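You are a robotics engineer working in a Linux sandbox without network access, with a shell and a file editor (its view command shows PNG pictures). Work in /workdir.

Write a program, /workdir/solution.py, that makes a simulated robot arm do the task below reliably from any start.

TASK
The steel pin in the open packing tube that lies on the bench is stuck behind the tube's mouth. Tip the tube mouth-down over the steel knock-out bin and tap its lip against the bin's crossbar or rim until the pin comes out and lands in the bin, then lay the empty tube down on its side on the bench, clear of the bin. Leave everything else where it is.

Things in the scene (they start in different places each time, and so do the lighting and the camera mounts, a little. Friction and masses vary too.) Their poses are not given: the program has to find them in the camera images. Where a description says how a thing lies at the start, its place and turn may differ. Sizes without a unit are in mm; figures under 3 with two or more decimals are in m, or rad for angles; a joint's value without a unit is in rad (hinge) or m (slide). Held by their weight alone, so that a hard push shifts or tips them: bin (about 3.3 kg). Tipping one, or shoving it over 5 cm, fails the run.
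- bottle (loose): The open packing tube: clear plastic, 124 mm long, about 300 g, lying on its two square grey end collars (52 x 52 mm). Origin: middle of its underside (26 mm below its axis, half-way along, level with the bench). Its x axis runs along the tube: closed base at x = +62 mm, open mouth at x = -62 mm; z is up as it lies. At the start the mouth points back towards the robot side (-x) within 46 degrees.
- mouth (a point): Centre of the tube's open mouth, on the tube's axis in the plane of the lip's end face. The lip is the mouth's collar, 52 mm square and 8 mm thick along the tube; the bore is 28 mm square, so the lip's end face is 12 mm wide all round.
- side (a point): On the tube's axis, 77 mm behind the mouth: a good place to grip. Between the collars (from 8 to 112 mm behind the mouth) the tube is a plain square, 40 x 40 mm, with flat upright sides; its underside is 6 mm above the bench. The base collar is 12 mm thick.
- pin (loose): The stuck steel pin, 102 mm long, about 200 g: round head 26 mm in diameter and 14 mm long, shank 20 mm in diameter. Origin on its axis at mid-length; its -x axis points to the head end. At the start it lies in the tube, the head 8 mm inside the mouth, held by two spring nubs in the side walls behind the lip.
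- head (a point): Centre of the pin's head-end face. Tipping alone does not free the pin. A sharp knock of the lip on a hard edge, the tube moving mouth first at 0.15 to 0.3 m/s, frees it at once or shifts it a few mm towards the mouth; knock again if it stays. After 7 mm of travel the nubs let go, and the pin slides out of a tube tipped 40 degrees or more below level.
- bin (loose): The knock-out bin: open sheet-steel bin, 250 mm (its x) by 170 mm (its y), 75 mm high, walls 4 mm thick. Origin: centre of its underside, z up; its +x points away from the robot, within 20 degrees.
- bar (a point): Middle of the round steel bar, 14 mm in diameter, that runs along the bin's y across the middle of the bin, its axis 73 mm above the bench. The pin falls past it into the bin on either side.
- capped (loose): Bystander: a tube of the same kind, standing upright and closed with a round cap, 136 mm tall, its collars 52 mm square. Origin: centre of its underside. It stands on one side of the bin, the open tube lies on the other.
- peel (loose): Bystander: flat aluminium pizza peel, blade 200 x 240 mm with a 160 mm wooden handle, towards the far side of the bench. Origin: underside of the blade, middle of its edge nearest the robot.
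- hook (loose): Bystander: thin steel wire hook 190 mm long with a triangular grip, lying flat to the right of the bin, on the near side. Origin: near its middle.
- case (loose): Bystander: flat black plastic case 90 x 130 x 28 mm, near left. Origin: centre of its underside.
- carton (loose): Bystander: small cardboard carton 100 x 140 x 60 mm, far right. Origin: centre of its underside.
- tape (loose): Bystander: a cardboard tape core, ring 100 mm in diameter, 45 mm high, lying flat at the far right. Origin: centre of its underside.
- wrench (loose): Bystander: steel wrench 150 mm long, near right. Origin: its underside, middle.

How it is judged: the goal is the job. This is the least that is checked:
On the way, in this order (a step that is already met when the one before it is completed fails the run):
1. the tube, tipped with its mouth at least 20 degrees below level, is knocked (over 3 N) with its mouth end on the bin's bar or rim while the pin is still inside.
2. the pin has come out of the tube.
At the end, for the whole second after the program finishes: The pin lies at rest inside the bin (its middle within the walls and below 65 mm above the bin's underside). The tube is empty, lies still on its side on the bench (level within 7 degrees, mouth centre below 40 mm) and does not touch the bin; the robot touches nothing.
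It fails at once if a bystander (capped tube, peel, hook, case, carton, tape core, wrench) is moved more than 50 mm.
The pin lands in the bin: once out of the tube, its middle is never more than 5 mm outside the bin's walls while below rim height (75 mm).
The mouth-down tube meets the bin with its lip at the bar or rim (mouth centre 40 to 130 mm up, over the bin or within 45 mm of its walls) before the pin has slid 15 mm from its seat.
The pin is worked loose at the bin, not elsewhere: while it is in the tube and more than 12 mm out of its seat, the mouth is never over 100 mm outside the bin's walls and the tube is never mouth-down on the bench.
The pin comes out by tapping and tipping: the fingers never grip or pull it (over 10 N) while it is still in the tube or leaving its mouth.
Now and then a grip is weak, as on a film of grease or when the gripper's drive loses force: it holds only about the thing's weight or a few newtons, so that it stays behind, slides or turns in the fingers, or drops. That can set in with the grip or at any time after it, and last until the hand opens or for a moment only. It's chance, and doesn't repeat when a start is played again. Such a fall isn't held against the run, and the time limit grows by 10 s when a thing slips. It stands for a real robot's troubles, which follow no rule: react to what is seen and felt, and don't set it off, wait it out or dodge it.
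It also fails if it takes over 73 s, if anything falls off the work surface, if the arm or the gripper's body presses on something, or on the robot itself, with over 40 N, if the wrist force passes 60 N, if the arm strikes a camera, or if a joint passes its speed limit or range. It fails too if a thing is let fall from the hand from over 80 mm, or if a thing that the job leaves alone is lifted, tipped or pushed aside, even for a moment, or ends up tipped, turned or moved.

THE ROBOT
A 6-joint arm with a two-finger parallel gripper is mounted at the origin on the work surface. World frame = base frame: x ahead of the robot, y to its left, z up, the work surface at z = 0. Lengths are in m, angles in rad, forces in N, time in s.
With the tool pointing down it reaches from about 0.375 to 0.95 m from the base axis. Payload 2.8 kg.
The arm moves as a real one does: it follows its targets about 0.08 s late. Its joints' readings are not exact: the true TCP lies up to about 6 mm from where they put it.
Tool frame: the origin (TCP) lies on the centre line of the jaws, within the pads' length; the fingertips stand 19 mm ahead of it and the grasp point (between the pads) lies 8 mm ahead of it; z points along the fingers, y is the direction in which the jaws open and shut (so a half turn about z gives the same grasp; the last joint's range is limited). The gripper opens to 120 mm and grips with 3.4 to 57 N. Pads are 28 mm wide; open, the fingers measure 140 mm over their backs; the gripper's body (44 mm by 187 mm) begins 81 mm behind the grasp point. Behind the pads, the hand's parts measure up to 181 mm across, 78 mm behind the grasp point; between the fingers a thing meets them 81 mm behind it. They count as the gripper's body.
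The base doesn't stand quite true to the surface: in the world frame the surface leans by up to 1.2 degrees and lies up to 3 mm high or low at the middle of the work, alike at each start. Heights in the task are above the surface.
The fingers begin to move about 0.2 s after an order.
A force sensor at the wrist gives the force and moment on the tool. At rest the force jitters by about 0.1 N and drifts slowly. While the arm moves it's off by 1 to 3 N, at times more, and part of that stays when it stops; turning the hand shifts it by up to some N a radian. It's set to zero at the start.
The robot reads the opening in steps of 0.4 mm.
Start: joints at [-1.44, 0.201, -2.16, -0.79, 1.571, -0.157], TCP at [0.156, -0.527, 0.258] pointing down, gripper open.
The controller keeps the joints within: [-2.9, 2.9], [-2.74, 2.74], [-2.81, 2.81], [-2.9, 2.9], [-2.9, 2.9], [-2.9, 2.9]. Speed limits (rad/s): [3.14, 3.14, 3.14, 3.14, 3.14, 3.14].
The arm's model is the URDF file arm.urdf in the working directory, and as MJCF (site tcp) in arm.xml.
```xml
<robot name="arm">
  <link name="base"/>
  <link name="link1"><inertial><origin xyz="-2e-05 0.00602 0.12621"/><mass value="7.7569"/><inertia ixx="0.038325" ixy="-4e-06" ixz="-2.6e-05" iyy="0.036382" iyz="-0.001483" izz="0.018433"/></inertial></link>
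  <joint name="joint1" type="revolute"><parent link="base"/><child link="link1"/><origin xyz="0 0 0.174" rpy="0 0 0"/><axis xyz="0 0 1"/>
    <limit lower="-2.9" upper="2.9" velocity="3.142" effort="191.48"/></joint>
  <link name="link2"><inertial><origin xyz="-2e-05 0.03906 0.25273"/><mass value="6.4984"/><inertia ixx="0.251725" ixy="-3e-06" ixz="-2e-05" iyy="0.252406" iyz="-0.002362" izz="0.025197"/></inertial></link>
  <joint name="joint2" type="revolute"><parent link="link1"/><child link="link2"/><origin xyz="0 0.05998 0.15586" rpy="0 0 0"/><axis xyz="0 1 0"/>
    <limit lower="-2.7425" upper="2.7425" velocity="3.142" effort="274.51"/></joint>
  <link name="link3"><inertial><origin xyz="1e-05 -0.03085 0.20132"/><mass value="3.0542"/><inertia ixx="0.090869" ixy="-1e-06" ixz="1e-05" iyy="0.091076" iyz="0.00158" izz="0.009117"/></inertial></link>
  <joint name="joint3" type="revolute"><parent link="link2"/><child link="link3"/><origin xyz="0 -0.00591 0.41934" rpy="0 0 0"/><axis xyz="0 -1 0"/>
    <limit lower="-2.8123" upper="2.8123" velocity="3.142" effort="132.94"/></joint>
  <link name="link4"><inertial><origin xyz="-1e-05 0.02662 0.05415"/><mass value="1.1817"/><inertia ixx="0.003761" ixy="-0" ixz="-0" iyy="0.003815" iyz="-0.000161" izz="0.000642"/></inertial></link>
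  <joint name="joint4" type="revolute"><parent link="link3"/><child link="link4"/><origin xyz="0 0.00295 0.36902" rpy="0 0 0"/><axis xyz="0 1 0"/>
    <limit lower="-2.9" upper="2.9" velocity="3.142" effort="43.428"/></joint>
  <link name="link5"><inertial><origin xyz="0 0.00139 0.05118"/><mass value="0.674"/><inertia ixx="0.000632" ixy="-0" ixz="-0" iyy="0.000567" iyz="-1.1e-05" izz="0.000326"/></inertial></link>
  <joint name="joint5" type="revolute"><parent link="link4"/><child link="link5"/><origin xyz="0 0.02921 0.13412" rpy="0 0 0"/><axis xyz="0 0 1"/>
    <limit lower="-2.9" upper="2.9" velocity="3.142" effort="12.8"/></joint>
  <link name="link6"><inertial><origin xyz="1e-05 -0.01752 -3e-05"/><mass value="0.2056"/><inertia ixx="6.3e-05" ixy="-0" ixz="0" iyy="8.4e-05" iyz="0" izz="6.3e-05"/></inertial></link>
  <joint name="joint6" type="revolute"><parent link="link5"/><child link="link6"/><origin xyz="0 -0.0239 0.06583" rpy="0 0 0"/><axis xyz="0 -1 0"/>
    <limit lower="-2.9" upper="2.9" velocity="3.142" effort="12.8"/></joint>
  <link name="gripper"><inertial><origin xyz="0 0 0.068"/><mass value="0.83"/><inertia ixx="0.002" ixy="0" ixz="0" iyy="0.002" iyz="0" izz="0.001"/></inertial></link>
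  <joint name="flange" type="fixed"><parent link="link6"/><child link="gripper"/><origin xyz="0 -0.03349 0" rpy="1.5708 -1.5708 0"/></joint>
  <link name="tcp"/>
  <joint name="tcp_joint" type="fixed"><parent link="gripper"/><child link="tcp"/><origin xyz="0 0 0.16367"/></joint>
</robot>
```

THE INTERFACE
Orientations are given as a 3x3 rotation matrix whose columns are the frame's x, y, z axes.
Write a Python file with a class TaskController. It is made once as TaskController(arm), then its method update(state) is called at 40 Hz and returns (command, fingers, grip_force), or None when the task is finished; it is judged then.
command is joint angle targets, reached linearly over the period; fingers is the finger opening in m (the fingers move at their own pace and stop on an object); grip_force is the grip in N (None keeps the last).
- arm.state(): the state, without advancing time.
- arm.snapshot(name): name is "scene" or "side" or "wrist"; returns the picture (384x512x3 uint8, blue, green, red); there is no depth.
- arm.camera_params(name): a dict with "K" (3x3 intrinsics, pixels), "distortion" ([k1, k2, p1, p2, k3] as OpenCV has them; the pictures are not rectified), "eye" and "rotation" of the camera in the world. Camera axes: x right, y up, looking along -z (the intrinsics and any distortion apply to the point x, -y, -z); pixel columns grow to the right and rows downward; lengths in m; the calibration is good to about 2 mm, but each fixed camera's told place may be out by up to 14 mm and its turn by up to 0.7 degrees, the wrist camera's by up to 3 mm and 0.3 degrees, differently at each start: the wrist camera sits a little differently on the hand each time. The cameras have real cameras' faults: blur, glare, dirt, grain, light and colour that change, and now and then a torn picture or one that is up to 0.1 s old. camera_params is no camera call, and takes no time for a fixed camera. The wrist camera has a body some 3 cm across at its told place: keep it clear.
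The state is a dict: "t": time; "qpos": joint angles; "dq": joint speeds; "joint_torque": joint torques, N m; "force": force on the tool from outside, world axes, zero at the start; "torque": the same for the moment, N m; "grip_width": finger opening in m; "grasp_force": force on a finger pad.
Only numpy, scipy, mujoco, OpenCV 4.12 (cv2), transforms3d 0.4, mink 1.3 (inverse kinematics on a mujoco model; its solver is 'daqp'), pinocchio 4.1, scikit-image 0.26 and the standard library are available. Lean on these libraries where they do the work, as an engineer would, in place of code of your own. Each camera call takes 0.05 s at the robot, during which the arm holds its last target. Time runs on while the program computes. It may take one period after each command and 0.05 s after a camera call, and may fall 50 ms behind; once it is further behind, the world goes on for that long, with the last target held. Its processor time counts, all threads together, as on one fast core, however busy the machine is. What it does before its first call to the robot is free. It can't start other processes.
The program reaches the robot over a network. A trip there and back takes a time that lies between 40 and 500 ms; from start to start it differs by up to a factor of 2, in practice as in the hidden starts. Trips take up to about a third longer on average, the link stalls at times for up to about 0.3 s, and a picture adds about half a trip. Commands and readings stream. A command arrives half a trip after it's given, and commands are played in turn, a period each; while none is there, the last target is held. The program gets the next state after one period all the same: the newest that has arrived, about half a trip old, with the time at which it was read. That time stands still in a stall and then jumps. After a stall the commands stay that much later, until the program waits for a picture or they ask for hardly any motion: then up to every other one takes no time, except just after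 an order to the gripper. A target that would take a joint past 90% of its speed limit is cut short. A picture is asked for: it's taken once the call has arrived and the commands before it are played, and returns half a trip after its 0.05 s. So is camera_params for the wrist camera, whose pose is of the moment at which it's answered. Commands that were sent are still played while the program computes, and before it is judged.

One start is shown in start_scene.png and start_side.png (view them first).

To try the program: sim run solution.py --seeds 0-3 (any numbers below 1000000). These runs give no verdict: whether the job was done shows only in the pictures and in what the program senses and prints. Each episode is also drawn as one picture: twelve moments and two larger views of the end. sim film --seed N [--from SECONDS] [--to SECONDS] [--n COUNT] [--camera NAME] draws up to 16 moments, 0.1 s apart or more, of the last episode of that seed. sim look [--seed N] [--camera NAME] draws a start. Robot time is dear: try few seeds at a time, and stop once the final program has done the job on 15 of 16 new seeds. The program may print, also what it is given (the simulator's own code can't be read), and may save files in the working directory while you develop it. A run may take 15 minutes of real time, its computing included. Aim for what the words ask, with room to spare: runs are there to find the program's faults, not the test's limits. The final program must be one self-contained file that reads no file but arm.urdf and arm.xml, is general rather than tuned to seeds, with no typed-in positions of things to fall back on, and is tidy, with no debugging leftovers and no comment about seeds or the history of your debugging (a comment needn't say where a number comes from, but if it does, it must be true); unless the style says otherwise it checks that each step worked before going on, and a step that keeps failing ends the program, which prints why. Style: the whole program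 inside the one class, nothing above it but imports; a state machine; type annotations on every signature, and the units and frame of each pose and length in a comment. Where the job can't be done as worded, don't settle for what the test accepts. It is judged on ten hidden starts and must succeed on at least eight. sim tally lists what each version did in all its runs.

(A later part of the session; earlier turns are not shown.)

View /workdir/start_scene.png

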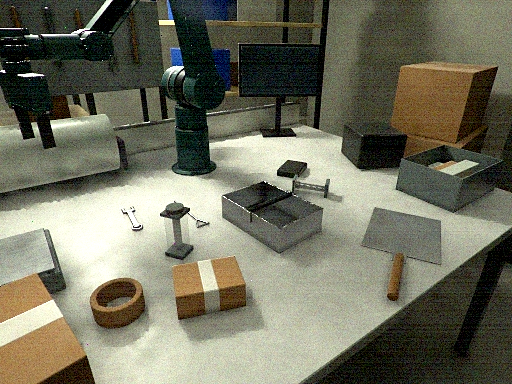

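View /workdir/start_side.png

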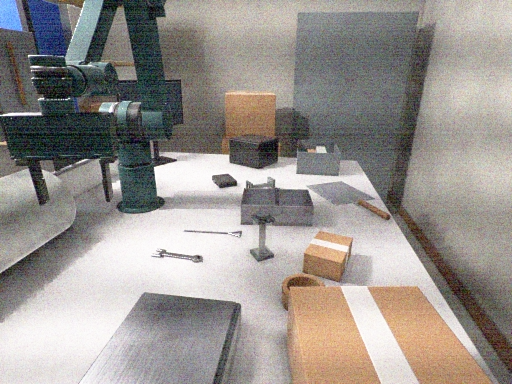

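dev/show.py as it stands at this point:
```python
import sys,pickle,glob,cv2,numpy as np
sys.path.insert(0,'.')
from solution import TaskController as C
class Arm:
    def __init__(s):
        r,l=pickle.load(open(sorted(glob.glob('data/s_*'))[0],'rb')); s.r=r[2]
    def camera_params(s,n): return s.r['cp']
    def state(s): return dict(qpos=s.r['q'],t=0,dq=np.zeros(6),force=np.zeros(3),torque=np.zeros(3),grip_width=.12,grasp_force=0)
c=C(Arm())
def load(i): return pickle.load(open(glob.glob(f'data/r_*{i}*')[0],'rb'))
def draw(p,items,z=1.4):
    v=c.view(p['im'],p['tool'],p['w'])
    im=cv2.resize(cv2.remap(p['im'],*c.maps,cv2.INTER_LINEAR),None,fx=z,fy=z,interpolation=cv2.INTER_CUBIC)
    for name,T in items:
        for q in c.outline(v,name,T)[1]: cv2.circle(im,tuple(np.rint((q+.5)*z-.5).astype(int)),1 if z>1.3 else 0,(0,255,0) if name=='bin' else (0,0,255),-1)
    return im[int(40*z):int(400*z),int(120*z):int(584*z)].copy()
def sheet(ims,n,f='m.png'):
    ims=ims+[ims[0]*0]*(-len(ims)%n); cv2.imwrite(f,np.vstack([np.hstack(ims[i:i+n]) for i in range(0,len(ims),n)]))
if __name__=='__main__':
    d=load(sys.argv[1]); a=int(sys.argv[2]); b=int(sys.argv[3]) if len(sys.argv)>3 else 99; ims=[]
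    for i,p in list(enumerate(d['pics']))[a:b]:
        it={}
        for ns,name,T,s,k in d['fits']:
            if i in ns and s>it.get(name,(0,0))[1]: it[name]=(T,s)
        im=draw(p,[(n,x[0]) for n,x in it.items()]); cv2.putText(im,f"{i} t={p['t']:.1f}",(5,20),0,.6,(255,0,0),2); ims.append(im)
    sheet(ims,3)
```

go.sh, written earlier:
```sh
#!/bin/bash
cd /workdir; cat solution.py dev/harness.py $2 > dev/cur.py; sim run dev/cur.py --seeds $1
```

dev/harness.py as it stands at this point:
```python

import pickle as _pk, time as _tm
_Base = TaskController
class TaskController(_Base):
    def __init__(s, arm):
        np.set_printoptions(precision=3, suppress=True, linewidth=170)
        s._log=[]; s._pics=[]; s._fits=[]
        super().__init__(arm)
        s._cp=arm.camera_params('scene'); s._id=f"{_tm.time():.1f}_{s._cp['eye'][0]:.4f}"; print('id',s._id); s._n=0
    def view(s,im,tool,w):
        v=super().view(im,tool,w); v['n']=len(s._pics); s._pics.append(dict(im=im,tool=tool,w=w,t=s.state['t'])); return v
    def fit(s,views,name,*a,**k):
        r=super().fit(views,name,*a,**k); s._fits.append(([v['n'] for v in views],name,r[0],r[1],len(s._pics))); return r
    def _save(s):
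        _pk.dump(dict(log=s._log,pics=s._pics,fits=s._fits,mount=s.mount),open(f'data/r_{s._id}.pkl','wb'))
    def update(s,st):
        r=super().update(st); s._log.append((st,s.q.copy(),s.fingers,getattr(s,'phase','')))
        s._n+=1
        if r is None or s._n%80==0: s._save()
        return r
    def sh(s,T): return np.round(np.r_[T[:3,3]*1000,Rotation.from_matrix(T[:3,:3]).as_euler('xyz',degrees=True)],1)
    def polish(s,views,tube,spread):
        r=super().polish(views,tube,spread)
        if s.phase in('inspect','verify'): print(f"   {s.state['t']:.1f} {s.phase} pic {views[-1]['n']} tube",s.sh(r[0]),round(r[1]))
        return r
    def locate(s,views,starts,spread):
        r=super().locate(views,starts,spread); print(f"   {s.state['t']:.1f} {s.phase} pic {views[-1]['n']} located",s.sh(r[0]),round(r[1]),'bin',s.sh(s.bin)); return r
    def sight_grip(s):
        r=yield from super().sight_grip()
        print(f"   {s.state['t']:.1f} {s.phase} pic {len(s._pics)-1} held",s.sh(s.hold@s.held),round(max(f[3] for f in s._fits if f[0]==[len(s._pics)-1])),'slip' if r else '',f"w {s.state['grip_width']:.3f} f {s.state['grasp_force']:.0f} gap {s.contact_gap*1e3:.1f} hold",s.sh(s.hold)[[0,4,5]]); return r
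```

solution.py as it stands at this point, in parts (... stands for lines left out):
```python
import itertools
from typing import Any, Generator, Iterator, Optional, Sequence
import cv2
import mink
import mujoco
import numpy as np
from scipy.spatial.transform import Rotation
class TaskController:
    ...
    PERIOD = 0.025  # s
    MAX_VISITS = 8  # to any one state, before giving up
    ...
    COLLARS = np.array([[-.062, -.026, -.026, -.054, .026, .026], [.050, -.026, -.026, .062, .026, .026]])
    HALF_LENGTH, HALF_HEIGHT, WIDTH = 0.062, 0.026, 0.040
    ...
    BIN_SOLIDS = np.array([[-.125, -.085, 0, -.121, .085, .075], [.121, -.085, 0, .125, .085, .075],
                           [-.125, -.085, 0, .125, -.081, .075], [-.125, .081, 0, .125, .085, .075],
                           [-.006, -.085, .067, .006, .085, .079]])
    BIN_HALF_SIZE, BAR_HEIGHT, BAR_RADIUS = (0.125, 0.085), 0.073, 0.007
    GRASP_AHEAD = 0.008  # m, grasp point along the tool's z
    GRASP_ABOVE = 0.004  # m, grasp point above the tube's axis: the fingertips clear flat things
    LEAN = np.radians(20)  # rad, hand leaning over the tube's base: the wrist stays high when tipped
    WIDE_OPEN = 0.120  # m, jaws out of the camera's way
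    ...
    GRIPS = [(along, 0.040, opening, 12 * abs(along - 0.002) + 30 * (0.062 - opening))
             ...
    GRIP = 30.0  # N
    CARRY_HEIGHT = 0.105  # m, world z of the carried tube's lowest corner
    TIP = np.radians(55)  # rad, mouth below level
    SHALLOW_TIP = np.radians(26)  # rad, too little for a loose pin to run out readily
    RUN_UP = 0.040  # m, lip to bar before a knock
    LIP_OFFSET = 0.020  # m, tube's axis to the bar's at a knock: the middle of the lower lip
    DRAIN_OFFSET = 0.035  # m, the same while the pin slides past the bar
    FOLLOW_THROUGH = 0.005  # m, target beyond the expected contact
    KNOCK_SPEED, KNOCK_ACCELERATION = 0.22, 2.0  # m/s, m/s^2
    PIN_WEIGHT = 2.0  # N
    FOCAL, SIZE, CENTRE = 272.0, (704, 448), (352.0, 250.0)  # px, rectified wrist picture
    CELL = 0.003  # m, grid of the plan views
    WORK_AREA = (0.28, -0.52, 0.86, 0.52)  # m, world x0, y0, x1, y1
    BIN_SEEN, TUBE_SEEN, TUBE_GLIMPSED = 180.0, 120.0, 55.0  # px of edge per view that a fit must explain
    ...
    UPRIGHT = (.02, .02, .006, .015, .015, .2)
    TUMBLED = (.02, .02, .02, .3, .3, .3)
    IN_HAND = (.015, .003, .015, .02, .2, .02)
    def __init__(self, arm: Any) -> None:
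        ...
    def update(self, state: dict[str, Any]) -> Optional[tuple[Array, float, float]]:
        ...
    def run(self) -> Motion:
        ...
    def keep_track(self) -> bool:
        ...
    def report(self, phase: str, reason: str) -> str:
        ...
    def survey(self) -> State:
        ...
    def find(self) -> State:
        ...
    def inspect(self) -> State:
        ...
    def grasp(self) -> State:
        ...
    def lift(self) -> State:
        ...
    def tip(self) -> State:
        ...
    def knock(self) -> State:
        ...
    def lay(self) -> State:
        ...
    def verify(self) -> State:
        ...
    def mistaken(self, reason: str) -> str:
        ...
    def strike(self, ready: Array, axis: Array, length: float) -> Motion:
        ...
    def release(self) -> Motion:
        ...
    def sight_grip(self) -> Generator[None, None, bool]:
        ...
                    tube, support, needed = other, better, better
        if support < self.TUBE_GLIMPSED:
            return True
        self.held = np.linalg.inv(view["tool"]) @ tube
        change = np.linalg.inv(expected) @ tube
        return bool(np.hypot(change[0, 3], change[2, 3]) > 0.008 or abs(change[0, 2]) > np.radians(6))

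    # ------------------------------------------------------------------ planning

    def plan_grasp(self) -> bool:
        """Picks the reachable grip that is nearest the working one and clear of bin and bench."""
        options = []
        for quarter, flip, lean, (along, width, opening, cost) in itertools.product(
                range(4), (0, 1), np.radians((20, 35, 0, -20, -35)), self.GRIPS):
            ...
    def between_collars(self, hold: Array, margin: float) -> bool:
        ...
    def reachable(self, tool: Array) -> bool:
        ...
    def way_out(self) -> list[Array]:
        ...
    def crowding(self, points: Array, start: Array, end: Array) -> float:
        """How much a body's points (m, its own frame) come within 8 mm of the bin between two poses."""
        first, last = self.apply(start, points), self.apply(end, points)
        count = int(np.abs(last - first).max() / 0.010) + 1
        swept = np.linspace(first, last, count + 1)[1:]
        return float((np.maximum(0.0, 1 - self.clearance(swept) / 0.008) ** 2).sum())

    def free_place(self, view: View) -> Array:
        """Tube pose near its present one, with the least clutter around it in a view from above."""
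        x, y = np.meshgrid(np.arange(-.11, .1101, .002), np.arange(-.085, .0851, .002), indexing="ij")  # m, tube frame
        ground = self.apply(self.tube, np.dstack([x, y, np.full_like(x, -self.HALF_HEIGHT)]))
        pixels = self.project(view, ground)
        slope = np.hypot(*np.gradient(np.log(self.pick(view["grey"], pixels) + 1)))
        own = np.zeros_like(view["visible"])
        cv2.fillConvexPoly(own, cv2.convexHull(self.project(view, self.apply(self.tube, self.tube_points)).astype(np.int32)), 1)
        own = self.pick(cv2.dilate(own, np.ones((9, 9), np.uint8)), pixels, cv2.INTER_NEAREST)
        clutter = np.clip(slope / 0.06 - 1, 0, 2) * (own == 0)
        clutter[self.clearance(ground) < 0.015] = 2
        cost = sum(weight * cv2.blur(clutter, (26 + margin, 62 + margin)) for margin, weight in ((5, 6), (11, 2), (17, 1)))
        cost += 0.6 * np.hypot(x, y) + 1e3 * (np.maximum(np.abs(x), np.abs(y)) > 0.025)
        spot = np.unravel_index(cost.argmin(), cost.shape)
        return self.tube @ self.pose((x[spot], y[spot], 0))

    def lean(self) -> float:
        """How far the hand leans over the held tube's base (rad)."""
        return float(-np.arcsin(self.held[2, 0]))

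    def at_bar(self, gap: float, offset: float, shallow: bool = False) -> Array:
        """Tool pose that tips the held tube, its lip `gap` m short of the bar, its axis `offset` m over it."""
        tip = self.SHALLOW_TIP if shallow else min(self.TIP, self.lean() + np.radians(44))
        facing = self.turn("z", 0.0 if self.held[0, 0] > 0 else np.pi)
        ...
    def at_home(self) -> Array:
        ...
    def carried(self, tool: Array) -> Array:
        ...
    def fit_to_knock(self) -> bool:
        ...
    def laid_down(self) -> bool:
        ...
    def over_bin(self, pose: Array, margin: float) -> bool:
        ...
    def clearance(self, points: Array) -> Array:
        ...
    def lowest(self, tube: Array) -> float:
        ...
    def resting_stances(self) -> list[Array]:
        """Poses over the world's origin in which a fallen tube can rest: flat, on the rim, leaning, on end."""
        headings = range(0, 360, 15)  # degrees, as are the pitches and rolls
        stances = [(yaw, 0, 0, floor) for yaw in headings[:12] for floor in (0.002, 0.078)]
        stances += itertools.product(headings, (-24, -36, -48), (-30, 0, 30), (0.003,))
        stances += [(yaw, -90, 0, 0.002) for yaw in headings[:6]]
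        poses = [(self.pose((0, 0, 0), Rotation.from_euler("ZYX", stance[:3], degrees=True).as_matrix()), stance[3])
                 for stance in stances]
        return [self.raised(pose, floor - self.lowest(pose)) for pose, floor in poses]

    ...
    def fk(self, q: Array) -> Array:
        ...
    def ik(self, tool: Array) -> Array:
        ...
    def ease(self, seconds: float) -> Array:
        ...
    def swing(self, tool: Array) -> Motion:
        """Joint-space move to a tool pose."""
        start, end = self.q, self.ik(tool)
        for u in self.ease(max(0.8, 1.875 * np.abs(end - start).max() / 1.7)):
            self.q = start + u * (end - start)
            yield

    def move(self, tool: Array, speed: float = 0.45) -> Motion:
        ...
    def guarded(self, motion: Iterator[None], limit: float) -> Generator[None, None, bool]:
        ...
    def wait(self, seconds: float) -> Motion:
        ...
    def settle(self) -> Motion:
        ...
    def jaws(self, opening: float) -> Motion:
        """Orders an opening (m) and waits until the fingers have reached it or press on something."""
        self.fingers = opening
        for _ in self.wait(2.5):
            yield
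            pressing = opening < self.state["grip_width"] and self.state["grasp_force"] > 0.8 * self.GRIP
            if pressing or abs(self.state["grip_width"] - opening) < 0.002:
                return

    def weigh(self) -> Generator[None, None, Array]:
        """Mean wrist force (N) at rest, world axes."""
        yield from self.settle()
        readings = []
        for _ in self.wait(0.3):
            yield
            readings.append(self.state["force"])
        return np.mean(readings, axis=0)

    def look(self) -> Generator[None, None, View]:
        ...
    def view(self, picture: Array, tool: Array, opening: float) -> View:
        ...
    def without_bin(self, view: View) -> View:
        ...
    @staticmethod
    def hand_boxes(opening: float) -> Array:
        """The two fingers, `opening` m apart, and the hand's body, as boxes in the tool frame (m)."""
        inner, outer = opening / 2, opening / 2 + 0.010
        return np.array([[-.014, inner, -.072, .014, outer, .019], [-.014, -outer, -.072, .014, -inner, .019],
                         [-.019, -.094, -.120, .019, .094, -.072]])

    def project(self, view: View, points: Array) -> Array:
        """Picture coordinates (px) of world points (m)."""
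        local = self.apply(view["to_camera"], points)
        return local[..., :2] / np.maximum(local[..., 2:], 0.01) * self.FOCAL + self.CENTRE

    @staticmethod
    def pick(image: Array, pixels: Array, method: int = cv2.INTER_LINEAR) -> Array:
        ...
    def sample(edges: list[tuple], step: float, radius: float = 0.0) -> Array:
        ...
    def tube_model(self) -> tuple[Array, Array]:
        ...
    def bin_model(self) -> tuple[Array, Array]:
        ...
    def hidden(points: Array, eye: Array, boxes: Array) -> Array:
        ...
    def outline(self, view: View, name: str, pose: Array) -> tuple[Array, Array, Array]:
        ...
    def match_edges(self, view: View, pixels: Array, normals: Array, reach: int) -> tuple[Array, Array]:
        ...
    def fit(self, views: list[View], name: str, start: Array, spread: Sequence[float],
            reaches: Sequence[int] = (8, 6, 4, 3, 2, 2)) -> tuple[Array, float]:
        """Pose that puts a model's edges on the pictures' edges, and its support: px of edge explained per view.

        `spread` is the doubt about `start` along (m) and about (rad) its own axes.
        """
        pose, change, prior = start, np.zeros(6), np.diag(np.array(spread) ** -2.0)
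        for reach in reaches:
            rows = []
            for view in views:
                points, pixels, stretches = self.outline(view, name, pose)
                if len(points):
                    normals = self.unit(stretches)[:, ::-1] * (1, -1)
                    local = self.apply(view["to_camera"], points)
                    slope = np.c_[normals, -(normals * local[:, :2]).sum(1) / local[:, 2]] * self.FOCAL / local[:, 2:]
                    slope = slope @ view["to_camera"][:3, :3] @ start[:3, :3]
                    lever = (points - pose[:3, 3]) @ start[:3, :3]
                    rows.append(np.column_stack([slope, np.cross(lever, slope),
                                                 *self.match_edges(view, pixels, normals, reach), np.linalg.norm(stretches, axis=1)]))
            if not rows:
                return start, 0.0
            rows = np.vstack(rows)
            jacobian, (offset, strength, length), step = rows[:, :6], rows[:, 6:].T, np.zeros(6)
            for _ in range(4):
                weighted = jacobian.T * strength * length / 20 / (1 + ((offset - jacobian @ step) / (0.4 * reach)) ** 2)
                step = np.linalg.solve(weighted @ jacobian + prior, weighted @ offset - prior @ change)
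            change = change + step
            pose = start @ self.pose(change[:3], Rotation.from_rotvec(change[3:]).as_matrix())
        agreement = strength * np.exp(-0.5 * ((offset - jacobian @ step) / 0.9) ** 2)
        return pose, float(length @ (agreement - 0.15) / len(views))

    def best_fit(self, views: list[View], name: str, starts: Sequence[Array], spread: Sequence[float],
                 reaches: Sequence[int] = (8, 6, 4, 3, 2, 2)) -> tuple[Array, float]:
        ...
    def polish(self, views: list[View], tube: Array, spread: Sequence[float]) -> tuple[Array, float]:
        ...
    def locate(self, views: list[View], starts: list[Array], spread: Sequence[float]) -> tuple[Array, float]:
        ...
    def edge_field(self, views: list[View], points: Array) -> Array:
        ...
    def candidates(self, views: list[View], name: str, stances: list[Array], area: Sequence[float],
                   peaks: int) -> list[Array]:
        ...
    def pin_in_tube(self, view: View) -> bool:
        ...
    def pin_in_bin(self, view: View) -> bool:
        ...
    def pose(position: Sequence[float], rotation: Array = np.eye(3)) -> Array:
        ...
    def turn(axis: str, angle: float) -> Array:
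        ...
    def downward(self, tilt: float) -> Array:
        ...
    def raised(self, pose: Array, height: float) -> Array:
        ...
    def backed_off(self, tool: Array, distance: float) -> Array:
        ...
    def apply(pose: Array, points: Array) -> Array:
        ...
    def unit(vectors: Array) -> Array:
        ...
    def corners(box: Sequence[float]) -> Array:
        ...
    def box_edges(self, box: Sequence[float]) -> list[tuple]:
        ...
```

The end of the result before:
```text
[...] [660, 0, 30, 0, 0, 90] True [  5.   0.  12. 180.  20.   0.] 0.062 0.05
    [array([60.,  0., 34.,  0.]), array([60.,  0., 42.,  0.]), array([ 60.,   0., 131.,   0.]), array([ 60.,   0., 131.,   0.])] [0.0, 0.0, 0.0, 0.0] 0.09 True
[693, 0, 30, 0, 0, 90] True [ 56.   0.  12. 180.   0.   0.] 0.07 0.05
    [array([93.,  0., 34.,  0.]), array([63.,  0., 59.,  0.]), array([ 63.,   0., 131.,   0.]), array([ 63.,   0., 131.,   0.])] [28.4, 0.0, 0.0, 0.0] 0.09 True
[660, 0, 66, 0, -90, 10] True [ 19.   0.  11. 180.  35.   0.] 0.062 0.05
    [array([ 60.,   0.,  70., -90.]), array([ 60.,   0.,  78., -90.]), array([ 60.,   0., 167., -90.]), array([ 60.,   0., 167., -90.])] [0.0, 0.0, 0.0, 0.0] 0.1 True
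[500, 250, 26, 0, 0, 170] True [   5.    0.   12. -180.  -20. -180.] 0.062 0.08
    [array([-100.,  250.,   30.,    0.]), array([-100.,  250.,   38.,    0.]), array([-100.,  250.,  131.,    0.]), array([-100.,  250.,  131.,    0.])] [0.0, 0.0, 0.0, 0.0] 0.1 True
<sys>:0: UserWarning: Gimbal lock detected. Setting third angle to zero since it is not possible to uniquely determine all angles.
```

```bash
cd /workdir; sed -n 1,375p solution.py; awk 'length>120{print FILENAME": "FNR": "length}' solution.py; wc -l solution.py
```

```text
import itertools
from typing import Any, Generator, Iterator, Optional, Sequence

import cv2
import mink
import mujoco
import numpy as np
from scipy.spatial.transform import Rotation


class TaskController:
    """Knocks the stuck pin out of the packing tube into the bin, then lays the tube down.

    States: survey -> inspect -> grasp -> lift -> tip -> knock -> lay -> verify. A poor grip leads to
    lay and a fresh grasp, a lost tube to find. Each state is a generator that yields once per control
    period and returns the name of the next.

    Units are m, rad, N and s; picture coordinates are in px. A pose is a 4x4 matrix, in the world
    frame unless its comment names another. A box is (x0, y0, z0, x1, y1, z1). Frames:
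      tool    at the TCP; z along the fingers, y along the jaws, x towards the wrist camera
      camera  x right, y down, z ahead
      tube    middle of its axis; x towards the closed base, y and z normal to its sides
      bin     centre of its underside; y along the bar, z up
    """

    Array = np.ndarray
    View = dict[str, np.ndarray]
    Motion = Generator[None, None, None]
    State = Generator[None, None, str]

    PERIOD = 0.025  # s
    MAX_VISITS = 8  # to any one state, before giving up

    # The tube: m, tube frame.
    COLLARS = np.array([[-.062, -.026, -.026, -.054, .026, .026], [.050, -.026, -.026, .062, .026, .026]])
    HALF_LENGTH, HALF_HEIGHT, WIDTH = 0.062, 0.026, 0.040
    # The bin's four walls and its bar: m, bin frame.
    BIN_SOLIDS = np.array([[-.125, -.085, 0, -.121, .085, .075], [.121, -.085, 0, .125, .085, .075],
                           [-.125, -.085, 0, .125, -.081, .075], [-.125, .081, 0, .125, .085, .075],
                           [-.006, -.085, .067, .006, .085, .079]])
    BIN_HALF_SIZE, BAR_HEIGHT, BAR_RADIUS = (0.125, 0.085), 0.073, 0.007

    GRASP_AHEAD = 0.008  # m, grasp point along the tool's z
    GRASP_ABOVE = 0.004  # m, grasp point above the tube's axis: the fingertips clear flat things
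    LEAN = np.radians(20)  # rad, hand leaning over the tube's base: the wrist stays high when tipped
    WIDE_OPEN = 0.120  # m, jaws out of the camera's way
    # Grips: place along the tube's x (m), width there (m), opening on the way in (m), cost of choosing it.
    GRIPS = [(along, 0.040, opening, 12 * abs(along - 0.002) + 30 * (0.062 - opening))
             for along in (.002, -.010, .014, -.022, .026) for opening in (0.062, 0.050)]
    GRIPS += [(0.056, 0.052, 0.070, 0.9), (-0.058, 0.052, 0.070, 1.3)]
    GRIP = 30.0  # N
    CARRY_HEIGHT = 0.105  # m, world z of the carried tube's lowest corner

    TIP = np.radians(55)  # rad, mouth below level
    SHALLOW_TIP = np.radians(26)  # rad, too little for a loose pin to run out readily
    RUN_UP = 0.040  # m, lip to bar before a knock
    LIP_OFFSET = 0.020  # m, tube's axis to the bar's at a knock: the middle of the lower lip
    DRAIN_OFFSET = 0.035  # m, the same while the pin slides past the bar
    FOLLOW_THROUGH = 0.005  # m, target beyond the expected contact
    KNOCK_SPEED, KNOCK_ACCELERATION = 0.22, 2.0  # m/s, m/s^2
    PIN_WEIGHT = 2.0  # N

    FOCAL, SIZE, CENTRE = 272.0, (704, 448), (352.0, 250.0)  # px, rectified wrist picture
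    CELL = 0.003  # m, grid of the plan views
    WORK_AREA = (0.28, -0.52, 0.86, 0.52)  # m, world x0, y0, x1, y1
    BIN_SEEN, TUBE_SEEN, TUBE_GLIMPSED = 180.0, 120.0, 55.0  # px of edge per view that a fit must explain
    # Doubt about a pose: m along, then rad about, the thing's own axes.
    UPRIGHT = (.02, .02, .006, .015, .015, .2)
    TUMBLED = (.02, .02, .02, .3, .3, .3)
    IN_HAND = (.015, .003, .015, .02, .2, .02)

    def __init__(self, arm: Any) -> None:
        cv2.setNumThreads(1)
        self.robot = mink.Configuration(mujoco.MjModel.from_xml_path("arm.xml"))
        self.task = mink.FrameTask("tcp", "site", 1.0, 0.3)
        self.models = {"tube": self.tube_model(), "bin": self.bin_model()}
        self.tube_points = self.models["tube"][0][:, :3]  # m, tube frame
        self.hand_points = {  # m, tool frame, by opening
            opening: self.sample([edge for box in self.hand_boxes(opening) for edge in self.box_edges(box)], .006)[:, :3]
            for opening in {grip[2] for grip in self.GRIPS}}

        self.arm = arm
        camera = arm.camera_params("wrist")
        self.state = arm.state()
        self.q = np.array(self.state["qpos"])  # rad, joint targets
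        self.fingers = self.WIDE_OPEN  # m, ordered opening
        eye = self.pose(camera["eye"], camera["rotation"] @ np.diag([1, -1, -1]))
        self.mount = np.linalg.inv(self.fk(self.q)) @ eye  # camera pose, tool frame
        pinhole = np.array([[self.FOCAL, 0, self.CENTRE[0]], [0, self.FOCAL, self.CENTRE[1]], [0, 0, 1]])
        self.maps = cv2.initUndistortRectifyMap(camera["K"], camera["distortion"], None, pinhole,
                                                self.SIZE, cv2.CV_32FC1)

        self.bin = np.eye(4)  # bin pose, once seen
        self.tube = np.eye(4)  # tube pose, as last known
        self.hold = np.eye(4)  # planned tool pose, tube frame
        _, self.width, self.opening, _ = self.GRIPS[0]  # m, of the planned grip
        self.held: Optional[np.ndarray] = None  # tube pose in the tool frame, while gripped
        self.home: Optional[np.ndarray] = None  # tube pose at a free place on the bench
        self.decoys: list[np.ndarray] = []  # m, world: places that proved not to be the tube
        self.empty_bin: dict[str, np.ndarray] = {}  # view of the bin before the first knock
        self.tare = 0.0  # N, world z: wrist force with the hand empty
        self.full_load: Optional[float] = None  # N, weight of tube and pin
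        self.contact_gap = 0.0  # m, nominal lip-to-bar gap at which they are expected to meet
        self.knocks = 0  # with the present grip
        self.fell = False  # since the last knock: the fall may have loosened the pin
        self.pin_out = False
        self.phase = "survey"
        self.machine = self.run()

    def update(self, state: dict[str, Any]) -> Optional[tuple[Array, float, float]]:
        """One control period: joint targets (rad), opening (m) and grip (N), or None at the end."""
        self.state = state
        try:
            next(self.machine)
        except StopIteration:
            return None
        return self.q, self.fingers, self.GRIP

    def run(self) -> Motion:
        """Runs the states; losing the tube interrupts any of them."""
        visits: dict[str, int] = {}
        while self.phase not in ("done", "failed"):
            visits[self.phase] = visits.get(self.phase, 0) + 1
            if visits[self.phase] > self.MAX_VISITS:
                self.phase = self.report("failed", "this step keeps failing")
                return
            steps = getattr(self, self.phase)()
            try:
                while self.keep_track():
                    next(steps)
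                    yield
                self.phase = self.report("find", "the tube has left the fingers")
            except StopIteration as end:
                self.phase = end.value

    def keep_track(self) -> bool:
        """Follows the gripped tube; False once the jaws have shut past its width."""
        if self.held is not None:
            if self.state["grip_width"] < 0.75 * self.WIDTH:
                self.held, self.fell = None, True
                return False
            if self.state["grip_width"] > 0.95 * self.WIDTH:
                self.tube = self.fk(self.state["qpos"]) @ self.held
        return True

    def report(self, phase: str, reason: str) -> str:
        """Prints why the machine goes to a state, and returns that state."""
        print(f"{self.state['t']:5.1f} s  {self.phase} -> {phase}: {reason}")
        return phase

    # ------------------------------------------------------------------ states

    def survey(self) -> State:
        """Finds the bin and the lying tube in three views from above the work area."""
        self.fingers = self.WIDE_OPEN
        views = []
        for y in (-0.28, 0.0, 0.28):  # m, world
            yield from self.swing(self.pose((0.49, y, 0.36), self.downward(np.radians(7))))
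            views.append((yield from self.look()))
        stances = [self.pose((0, 0, 0), self.turn("z", yaw)) for yaw in np.radians(np.arange(-24, 25, 4))]
        starts = self.candidates(views, "bin", stances, self.WORK_AREA, 1)[:4]
        self.bin, support = self.best_fit(views, "bin", starts, self.UPRIGHT)
        if support < self.BIN_SEEN:
            return self.report("survey", "no bin seen")
        self.empty_bin = self.empty_bin or views[1]

        views = [self.without_bin(view) for view in views]
        stances = [self.pose((0, 0, self.HALF_HEIGHT), self.turn("z", yaw))
                   for yaw in np.radians(np.arange(-54, 55, 6))]
        starts = [start for start in self.candidates(views, "tube", stances, self.WORK_AREA, 4)
                  if not self.over_bin(start, 0.02)
                  and all(np.linalg.norm(start[:3, 3] - decoy) > 0.04 for decoy in self.decoys)]
        if not starts:
            return self.report("survey", "no tube seen")
        self.tube, _ = self.locate(views, starts[:30], self.UPRIGHT)
        return "inspect"

    def find(self) -> State:
        """Looks for a lost tube, in any stance, around where it was last known to be."""
        self.fingers = self.opening
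        tool = self.fk(self.q)
        yield from self.move(self.raised(tool, max(0.0, 0.20 - tool[2, 3])))
        self.fingers = self.WIDE_OPEN
        x, y = self.tube[:2, 3]
        views = []
        for dx, dy in ((-0.09, 0.0), (0.05, -0.10), (0.05, 0.10)):  # m, world: camera from that place
            tilt = np.radians(8) - np.arctan2(dx, 0.36)
            camera = self.pose((x + dx, y + dy, 0.38), self.downward(tilt) @ self.mount[:3, :3])
            yield from self.swing(camera @ np.linalg.inv(self.mount))
            views.append((yield from self.look()))
        shifted, support = self.fit(views, "bin", self.bin, (.01, .01, .001, .003, .003, .05))
        if support > self.BIN_SEEN:
            self.bin = shifted

        views = [self.without_bin(view) for view in views]
        starts = self.candidates(views, "tube", self.resting_stances(), (x - .15, y - .15, x + .15, y + .15), 1)
        fit = self.locate(views, [self.tube] + starts[:50], self.TUMBLED)
        end_for_end = self.polish(views, fit[0] @ self.pose((0, 0, 0), self.turn("z", np.pi)), self.TUMBLED)
        tube, support = max(fit, end_for_end, key=lambda fit: fit[1] + 4 * fit[0][:3, 0] @ self.tube[:3, 0])
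        if support < self.TUBE_GLIMPSED:
            self.tube = self.pose((self.tube[:3, 3] + tube[:3, 3]) / 2, self.tube[:3, :3])
            return self.report("find", "no tube seen")
        self.tube = tube
        return "inspect"

    def inspect(self) -> State:
        """Refines the tube's pose in a close view from above and one from just short of the grip."""
        first = self.home is None
        if not self.plan_grasp():
            return self.mistaken("no way to grip the tube")
        jaws = (self.tube @ self.hold)[:3, 1]  # direction, world
        above = self.pose(self.tube[:3, 3], self.turn("z", np.arctan2(jaws[0], -jaws[1])))
        yield from self.swing(above @ self.pose((-0.02, 0, 0.15), self.downward(np.radians(12))))
        views = [self.without_bin((yield from self.look()))]
        self.tube, _ = self.polish(views, self.tube, self.UPRIGHT)
        self.fingers = self.opening
        yield from self.move(self.backed_off(self.tube @ self.hold, 0.10))
        views.append(self.without_bin((yield from self.look())))
        self.tube, support = self.polish(views, self.tube, self.UPRIGHT if first else self.TUMBLED)
        if support < (self.TUBE_SEEN if first else self.TUBE_GLIMPSED):
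            return self.mistaken("the tube is not here")
        if first:
            self.home = self.free_place(views[0])
        if self.pin_out and self.laid_down():
            return "verify"
        return "grasp" if self.plan_grasp() else self.mistaken("no way to grip the tube")

    def grasp(self) -> State:
        """Closes the jaws on the tube's flat sides."""
        tool = self.tube @ self.hold
        self.fingers = self.opening
        yield from self.move(self.backed_off(tool, 0.09))
        yield from self.jaws(self.opening)
        self.tare = (yield from self.weigh())[2]
        if (yield from self.guarded(self.move(tool, 0.15), 12.0)):
            yield from self.settle()
            yield from self.jaws(0.0)
            if abs(self.state["grip_width"] - self.width) < 0.003:
                self.held = np.linalg.inv(self.hold)
                self.knocks = 0
                return "lift"
        yield from self.jaws(self.opening)
        yield from self.move(self.backed_off(tool, 0.08), 0.2)
        return self.report("find", "the jaws did not close on the tube's sides")

    def lift(self) -> State:
        """Raises the tube a little, or out of the bin, and checks that the grip holds."""
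        in_bin = self.over_bin(self.tube, 0.03)
        path = self.way_out() if in_bin else [self.raised(self.tube, 0.035)]
        for tube in path:
            if not (yield from self.guarded(self.move(tube @ np.linalg.inv(self.held), 0.10), 22.0)):
                yield from self.release()
                return self.report("find", "the tube is caught")
        load = self.tare - (yield from self.weigh())[2]
        slipped = yield from self.sight_grip()
        if self.full_load is None and not slipped:
            self.full_load = load
        if in_bin and self.full_load is not None and load < self.full_load - 0.6 * self.PIN_WEIGHT:
            self.pin_out = True
        if self.pin_out:
            return "lay"
        if not in_bin and (slipped or self.state["grasp_force"] < 0.5 * self.GRIP):
            return self.report("lay", "the grip is weak")
        return "tip" if self.fit_to_knock() else self.report("lay", "this grip will not do for knocking")

    def tip(self) -> State:
        """Carries the tube over the bin and tips it, its lip facing the bar."""
        yield from self.move(self.carried(self.fk(self.q)))
        yield from self.move(self.carried(self.at_bar(self.RUN_UP, self.LIP_OFFSET, shallow=True)))
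        yield from self.move(self.at_bar(self.RUN_UP, self.LIP_OFFSET, shallow=self.fell))
        yield from self.sight_grip()
        return "knock" if self.fit_to_knock() else self.report("lay", "the tube slipped in the fingers")

    def knock(self) -> State:
        """Strikes the lip on the bar once, lets the pin slide out, and weighs the tube before and after.

        After a fall the stroke is shallow, so that a loose pin does not leave before the first weighing.
        """
        ready = self.at_bar(self.RUN_UP, self.LIP_OFFSET, shallow=self.fell)
        touch = self.at_bar(0.0, self.LIP_OFFSET, shallow=self.fell)
        yield from self.move(ready)
        before = yield from self.weigh()
        axis, nearest = (touch @ self.held)[:3, 0], self.RUN_UP
        for _ in itertools.chain(self.strike(ready, axis, self.RUN_UP - self.contact_gap + self.FOLLOW_THROUGH),
                                 self.move(self.at_bar(0.012, self.DRAIN_OFFSET)), self.wait(0.4),
                                 self.move(self.at_bar(self.RUN_UP, self.DRAIN_OFFSET), 0.1), self.move(ready)):
            nearest = min(nearest, (self.fk(self.state["qpos"]) - touch)[:3, 3] @ axis)
            yield
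        if not self.fell:
            self.contact_gap = float(np.clip(nearest, -0.012, self.contact_gap))
        self.knocks, self.fell = self.knocks + 1, False

        lost = (yield from self.weigh())[2] - before[2]
        self.pin_out = lost > 0.5 * self.PIN_WEIGHT
        yield from self.sight_grip()
        if self.pin_out:
            return self.report("lay", f"the tube is {lost:.1f} N lighter")
        if not self.fit_to_knock():
            return self.report("lay", "the tube slipped in the fingers")
        return self.report("lay" if self.knocks >= 5 else "knock", "the tube is no lighter")

    def lay(self) -> State:
        """Takes the tube to the free place, lowers it until it meets the bench, and lets go."""
        if np.linalg.norm(self.tube[:2, 3] - self.home[:2, 3]) > 0.06:
            yield from self.move(self.carried(self.raised(self.fk(self.q), 0.02)))
            yield from self.move(self.carried(self.at_home()))
        yield from self.move(self.raised(self.at_home(), 0.03))
        yield from self.sight_grip()
        tool = self.at_home()
        yield from self.move(self.raised(tool, 0.007))
        hanging = (yield from self.weigh())[2]
        for height in np.arange(0.007, -0.020, -0.012 * self.PERIOD):  # m, at 12 mm/s
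            if self.state["force"][2] - hanging > 3.0:
                break
            self.q = self.ik(self.raised(tool, height))
            yield
        yield from self.release()
        return "verify"

    def verify(self) -> State:
        """Checks that the tube lies empty on the bench and that the pin is in the bin."""
        view = self.without_bin((yield from self.look()))
        tube, support = self.polish([view], self.tube, self.TUMBLED)
        if support < self.TUBE_SEEN:
            return self.report("find", "the tube is not where it was left")
        self.tube = tube
        if not self.laid_down():
            return self.report("inspect", "the tube does not lie flat and clear of the bin")
        loaded = self.pin_in_tube(view)
        if loaded and not self.pin_out:
            return self.report("inspect", "the pin is still in the tube")
        self.fingers = self.WIDE_OPEN
        yield from self.move(self.raised(self.fk(self.q), 0.06))
        yield from self.swing(self.empty_bin["tool"])
        if self.pin_in_bin((yield from self.look())):
            return self.report("done", "the pin is in the bin and the tube lies on the bench")
        if self.pin_out and not loaded:
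            return self.report("failed", "the tube is empty, but no pin shows in the bin")
        self.pin_out = False
        return self.report("inspect", "no pin shows in the bin")

    # ------------------------------------------------------------------ parts of states

    def mistaken(self, reason: str) -> str:
        """Goes back to searching; a first guess that failed is passed over in the next two surveys."""
        if self.home is not None:
            return self.report("find", reason)
        self.decoys = self.decoys[-1:] + [self.tube[:3, 3]]
        return self.report("survey", reason)

    def strike(self, ready: Array, axis: Array, length: float) -> Motion:
        """From a tool pose, drives `length` m against a world direction, arriving at full speed."""
        travel, speed = 0.0, 0.0
        while travel < length:
            speed = min(self.KNOCK_SPEED, speed + self.KNOCK_ACCELERATION * self.PERIOD)
            travel = min(length, travel + speed * self.PERIOD)
            self.q = self.ik(self.pose(-travel * axis) @ ready)
            yield
        yield from self.wait(0.05)

    def release(self) -> Motion:
        """Opens the jaws and draws the hand back."""
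        self.held = None
        yield from self.jaws(self.opening)
        yield from self.move(self.backed_off(self.fk(self.q), 0.11), 0.3)

    def sight_grip(self) -> Generator[None, None, bool]:
        """Measures the tube's pose in the fingers; True if it has slipped."""
        view = yield from self.look()
        yield
        expected = view["tool"] @ self.held
        tube, support = self.fit([view], "tube", expected, self.IN_HAND)
        if support < 1.5 * self.TUBE_SEEN:
            slips = itertools.product(np.arange(-.036, .037, .012), (-.02, -.01, 0, .01), np.radians(range(-45, 46, 15)))
            needed = max(self.TUBE_SEEN, 1.25 * support + 20)
solution.py: 79: 121
solution.py: 374: 121
solution.py: 457: 128
solution.py: 461: 123
solution.py: 742: 134
877 solution.py
```

```bash
cd /workdir; python - <<'E'
s=open('solution.py').read()
def rep(a,b,n=1):
    global s
    assert s.count(a)==n,(s.count(a),a)
    s=s.replace(a,b)
def between(a,b,new):
    global s
    i=s.index(a); j=s.index(b,i); s=s[:i]+new+s[j:]
between("        self.hand_points = {","\n        self.arm = arm",'''        self.hand_points = {opening: self.hand_outline(opening) for _, _, opening, _ in self.GRIPS}  # m, tool frame
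''')
rep('''    def project(self''','''    def hand_outline(self, opening: float) -> Array:
        """Points (m, tool frame) along the edges of the hand with its jaws `opening` m apart."""
        return self.sample([edge for box in self.hand_boxes(opening) for edge in self.box_edges(box)], 0.006)[:, :3]

    def project(self''')
between("        if (yield from self.guarded(self.move(tool, 0.15)","    def lift(",'''        reached = yield from self.guarded(self.move(tool, 0.15), 12.0)
        if reached:
            yield from self.settle()
            yield from self.jaws(0.0)
        on_sides = reached and abs(self.state["grip_width"] - self.width) < 0.003
        if on_sides and self.state["grasp_force"] > 0.5 * self.GRIP:
            self.held, self.knocks = np.linalg.inv(self.hold), 0
            return "lift"
        yield from self.jaws(self.opening)
        if on_sides:
            return self.report("grasp", "the grip is weak")
        yield from self.move(self.backed_off(tool, 0.08), 0.2)
        return self.report("find", "the jaws did not close on the tube's sides")

''')
between("        self.fingers = opening\n","    def weigh(",'''        self.fingers, stopped = opening, 0
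        for _ in self.wait(2.5):
            yield
            force = self.state["grasp_force"] if opening < self.state["grip_width"] else 0.0
            stopped = stopped + 1 if force > 1.0 else 0
            if force > 0.8 * self.GRIP or stopped > 10 or abs(self.state["grip_width"] - opening) < 0.002:
                return

''')
rep("slipped = yield from self.sight_grip()","slipped = (yield from self.sight_grip()) > 0.009")
rep('''        return "tip" if self.fit_to_knock() else''','''        return "tip" if self.fit_to_knock() else''')
rep('''        yield from self.sight_grip()
        return "knock" if self.fit_to_knock() else self.report("lay", "the tube slipped in the fingers")''','''        if np.isinf((yield from self.sight_grip())) or not self.fit_to_knock():
            return self.report("lay", "the tube slipped in the fingers")
        return "knock"''')
rep('''        yield from self.sight_grip()
        if self.pin_out:''','''        slip = yield from self.sight_grip()
        if self.pin_out:''')
rep('''        if not self.fit_to_knock():
            return self.report("lay", "the tube slipped in the fingers")
        return self.report("lay" if''','''        if np.isinf(slip) or not self.fit_to_knock():
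            return self.report("lay", "the tube slipped in the fingers")
        return self.report("lay" if''')
rep('''Generator[None, None, bool]:
        """Measures the tube's pose in the fingers; True if it has slipped."""
        view = yield from self.look()
        yield
''','''Generator[None, None, float]:
        """Measures the tube's pose in the fingers; returns how far an end has slipped (m), infinite if unseen."""
        view = yield from self.look()
        yield  # a tube lost meanwhile is noticed here
''')
rep('''            slips = itertools.product(np.arange(-.036, .037, .012), (-.02, -.01, 0, .01), np.radians(range(-45, 46, 15)))
''','''            slips = itertools.product(np.arange(-.036, .037, .012), (-.02, -.01, 0, .01),
                                      np.radians(range(-45, 46, 15)))  # m, m, rad: tube frame
''')
between('''            return True
        self.held = np.linalg.inv(view''',"    # ------------------------------------------------------------------ planning",'''            return np.inf
        self.held = np.linalg.inv(view["tool"]) @ tube
        ends = np.array([[-self.HALF_LENGTH, 0, 0], [self.HALF_LENGTH, 0, 0]])  # m, tube frame
        moved = self.apply(np.linalg.inv(expected) @ tube, ends) - ends
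        return float(np.hypot(moved[:, 0], moved[:, 2]).max())

''')
rep('''        """Joint-space move to a tool pose."""
        start, end = self.q, self.ik(tool)
''','''        """Joint-space move to a viewing pose of the tool, shifted outwards if the elbow would fold too far."""
        start, outward = self.q, self.unit(tool[:3, 3] * (1, 1, 0))
        for shift in np.arange(0, 0.15, 0.015):  # m
            end = self.ik(self.pose(shift * outward) @ tool)
            if abs(end[2]) < 2.6:
                break
''')
between("    def free_place(","    def lean(",'''    def free_place(self, view: View) -> Array:
        """Tube pose within 25 mm of its present one, with the least clutter around it in a view from above."""
        x, y = np.mgrid[-.110:.111:.002, -.085:.086:.002]  # m, tube frame
        ground = self.apply(self.tube, np.dstack([x, y, np.full_like(x, -self.HALF_HEIGHT)]))
        pixels = self.project(view, ground)
        slope = np.hypot(*np.gradient(np.log(self.pick(view["grey"], pixels) + 1)))
        own = np.zeros_like(view["visible"])
        silhouette = self.project(view, self.apply(self.tube, self.tube_points)).astype(np.int32)
        cv2.fillConvexPoly(own, cv2.convexHull(silhouette), 1)
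        own = self.pick(cv2.dilate(own, np.ones((9, 9), np.uint8)), pixels, cv2.INTER_NEAREST)
        clutter = np.clip(slope / 0.06 - 1, 0, 2) * (own == 0)
        clutter[self.clearance(ground) < 0.015] = 2
        cost = 0.6 * np.hypot(x, y) + 1e3 * (np.maximum(np.abs(x), np.abs(y)) > 0.025)
        for margin, weight in ((5, 6), (11, 2), (17, 1)):  # cells added to the footprint of 26 by 62
            cost += weight * cv2.blur(clutter, (26 + margin, 62 + margin))
        spot = np.unravel_index(cost.argmin(), cost.shape)
        return self.tube @ self.pose((x[spot], y[spot], 0))

''')
rep('''*self.match_edges(view, pixels, normals, reach), np.linalg.norm(stretches, axis=1)]))''','''*self.match_edges(view, pixels, normals, reach),
                                                 np.linalg.norm(stretches, axis=1)]))''')
rep("key=lambda fit: fit[1] + 4 * fit[0][:3, 0] @ self.tube[:3, 0])","key=lambda one: one[1] + 4 * one[0][:3, 0] @ self.tube[:3, 0])")
rep('''            self.tube = self.pose((self.tube[:3, 3] + tube[:3, 3]) / 2, self.tube[:3, :3])
''','''            self.tube = self.pose((self.tube[:3, 3] + tube[:3, 3]) / 2, self.tube[:3, :3])  # look nearer the best guess
''')
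rep('''        stances = [(yaw, 0, 0, floor)''','''        # Yaw, pitch, roll, and world z (m) of the lowest corner.
        stances = [(yaw, 0, 0, floor)''')
open('solution.py','w').write(s)
E
awk 'length>120{print FILENAME": "FNR": "length}' solution.py; python -c "
import sys; sys.path.insert(0,'dev')
from show import *
for f in sorted(glob.glob('data/r_*')):
    d=pickle.load(open(f,'rb')); Q=np.array([x[1] for x in d['log']]); i=Q[:,2].argmin(); print(round(Q[i,2],2),d['log'][i][3],end=' | ')
"; sed -i "s/'slip' if r else ''/round(r*1e3,1)/" dev/harness.py
cd dev/q; touch 1_grasp_0_weak_99 2_tip_2.3_open_0.5 3_tip_2.6_open_0.08 4_lay_1.4_open_0.5; cd ../..; dev/go.sh 40-43 dev/fault.py
```

```text
-2.62  | -2.61  | -2.42 inspect | -2.58 knock | -2.33 inspect | -2.48 knock | -2.59 inspect | -2.3 survey | -2.36 inspect | -2.3 survey | -2.3 survey | -2.3 survey | -2.81 inspect | -2.43 tip | -2.3 survey | -2.65 knock | -2.3 survey | -2.44 inspect | -2.52 inspect | -2.51 find | -2.7 find | -2.65 find | -2.68 find | -2.68 find | -2.42 find | -2.55 find | seed 40: ran (35.01 s, 1.28 s of it while the program computed)
  peaks (forces smoothed over 0.04 s; joint_speed as a share of its limit): {'wrist_N': 19.26, 'joint_speed': 0.74}
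  printed:
    id 1799215232.2_1.2377
    FAULT ['grasp', '0', 'weak', '99']
       5.3 survey pic 2 located [551.7 282.1  26.8   0.1   0.2 -14.6] 111 bin [605.9  22.8  -3.8   1.2   0.5 -17.1]
       8.2 inspect pic 3 tube [551.8 281.   32.4   0.3   0.3 -14.4] 234
       10.1 inspect pic 4 tube [551.7 281.   29.2   0.8   0.3 -14.6] 262
       15.3 lift pic 5 held [-1.   3.1 -0.3  0.2  0.1 -0.1] 290 1.1 w 0.040 f 30 gap 0.0 hold [ 4.7 20.   0. ]
       19.1 tip pic 6 held [-0.2  2.9 -0.1  0.3  0.7  0. ] 191 1.2 w 0.040 f 30 gap 0.0 hold [ 4.7 20.   0. ]
       23.1 knock pic 7 held [ 0.1  2.9 -0.2  0.3  0.6  0.1] 195 0.4 w 0.040 f 30 gap 0.0 hold [ 4.7 20.   0. ]
     23.1 s  knock -> lay: the tube is 2.2 N lighter
       26.5 lay pic 8 held [-0.9  3.1 -0.6  0.1  0.2  0. ] 349 1.2 w 0.040 f 30 gap 0.0 hold [ 4.7 20.   0. ]
       31.2 verify pic 9 tube [552.9 291.2  28.3   1.3   0.6 -14.6] 350
     33.6 s  verify -> done: the pin is in the bin and the tube lies on the bench
seed 41: ran (30.42 s, 1.74 s of it while the program computed)
  peaks (forces smoothed over 0.04 s; joint_speed as a share of its limit): {'wrist_N': 17.92, 'joint_speed': 0.68}
  printed:
    id 1799215232.2_1.2087
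    FAULT ['tip', '2.6', 'open', '0.08']
       5.1 survey pic 2 located [518.4 293.6  29.7  -0.6   0.2   9.4] 110 bin [656.3 -60.6  -1.5   0.4  -0.2  13.5]
       7.9 inspect pic 3 tube [517.5 292.1  36.3  -0.9   0.2   9.5] 146
       9.8 inspect pic 4 tube [518.5 292.8  31.4  -0.4   0.1   9.6] 177
       14.9 lift pic 5 held [ 0.8  1.2  1.7  0.9 -0.3 -0.2] 205 2.2 w 0.040 f 30 gap 0.0 hold [ 4.7 20.   0. ]
       18.8 tip pic 6 held [-30.1   4.  -21.3   2.9  -2.2  -1.4] 185 39.8 w 0.039 f 36 gap 0.0 hold [ 4.7 20.   0. ]
     18.8 s  tip -> lay: the tube slipped in the fingers
       22.7 lay pic 7 held [-29.9   3.4 -23.5   4.2  -3.7  -1.2] 181 3.8 w 0.039 f 35 gap 0.0 hold [ 4.7 20.   0. ]
       26.6 verify pic 8 tube [522.3 292.   32.8   1.2   0.2   8.3] 256
     29.0 s  verify -> done: the pin is in the bin and the tube lies on the bench
seed 42: ran (49.58 s, 3.69 s of it while the program computed)
  peaks (forces smoothed over 0.04 s; joint_speed as a share of its limit): {'wrist_N': 11.11, 'joint_speed': 0.72}
  printed:
    id 1799215232.1_1.2229
    FAULT ['tip', '2.3', 'open', '0.5']
       4.8 survey pic 2 located [ 491.1 -408.4   21.8   -0.4   -0.3   26.3] 77 bin [634.1  64.9  -1.3   0.7  -0.2   8.2]
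       8.7 inspect pic 3 tube [ 486.6 -407.7   24.4   -0.1   -0.2   26.4] 137
       10.3 inspect pic 4 tube [ 486.8 -407.4   22.9    0.3   -0.1   26.5] 188
       15.2 lift pic 5 held [-0.2  2.2  1.4  0.2 -0.5  0.1] 192 1.9 w 0.040 f 30 gap 0.0 hold [ 4.7 20.   0. ]
     18.6 s  tip -> find: the tube has left the fingers
       24.1 find pic 8 located [693.4  80.3  67.1 107.1 -89.3 -40.4] 135 bin [632.   64.4   0.5   0.7  -0.3   8.4]
       27.7 inspect pic 9 tube [695.3  76.8  74.  -90.3 -86.2 156.7] 191
       29.8 inspect pic 10 tube [695.5  76.6  66.6 -93.5 -86.1 158.6] 123
       35.9 lift pic 11 held [ 2.8  0.3  1.1  0.5 -1.2 -0.6] 140 3.7 w 0.042 f 28 gap 0.0 hold [18.6 35.   0. ]
       40.9 lay pic 12 held [ 2.7  2.   1.3  1.1 -1.8 -1.9] 177 0.8 w 0.041 f 29 gap 0.0 hold [18.6 35.   0. ]
       45.7 verify pic 13 tube [ 489.3 -409.7   23.6    0.5   -0.5   23.8] 295
     48.1 s  verify -> done: the pin is in the bin and the tube lies on the bench
seed 43: ran (38.08 s, 3.33 s of it while the program computed)
  peaks (forces smoothed over 0.04 s; joint_speed as a share of its limit): {'wrist_N': 8.73, 'joint_speed': 0.72}
  printed:
    id 1799215232.2_1.2265
    FAULT ['lay', '1.4', 'open', '0.5']
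       4.5 survey pic 2 located [544.3 275.   24.8   0.4   0.4 -19.6] 112 bin [577.3  67.8   3.4   0.2   0.2  17.4]
       7.2 inspect pic 3 tube [540.7 271.6  33.6   0.5   0.5 -19.9] 210
       8.9 inspect pic 4 tube [541.5 271.   29.9   0.9   0.2 -19.9] 241
       13.5 lift pic 5 held [-0.9  1.1  1.1  0.1 -0.1 -0.2] 279 1.5 w 0.040 f 30 gap 0.0 hold [ 4.7 20.   0. ]
       17.0 tip pic 6 held [ 0.1  1.   1.1  0.1  0.6 -0.1] 176 1.2 w 0.040 f 30 gap 0.0 hold [ 4.7 20.   0. ]
       21.1 knock pic 7 held [ 1.5  1.1  0.3  0.1 -0.8 -0.2] 190 2.8 w 0.040 f 30 gap -2.1 hold [ 4.7 20.   0. ]
     21.1 s  knock -> lay: the tube is 2.0 N lighter
     23.6 s  lay -> find: the tube has left the fingers
       29.5 find pic 10 located [563.2 263.   28.8  -1.2   2.4 153.4] 157 bin [575.6  69.6   2.4   0.3   0.   17.1]
       32.5 inspect pic 11 tube [563.5 260.8  35.1   1.3   1.3 -26.8] 213
       34.2 inspect pic 12 tube [563.9 260.9  29.8   1.1   0.2 -26.9] 263
       34.6 verify pic 13 tube [563.8 261.   29.7   1.    0.  -26.9] 379
     36.7 s  verify -> done: the pin is in the bin and the tube lies on the bench
seed 40 drawn, picture: /workdir/pics/film_35_40.png
seed 41 drawn, picture: /workdir/pics/film_35_41.png
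seed 42 drawn, picture: /workdir/pics/film_35_42.png
seed 43 drawn, picture: /workdir/pics/film_35_43.png
4 run
```

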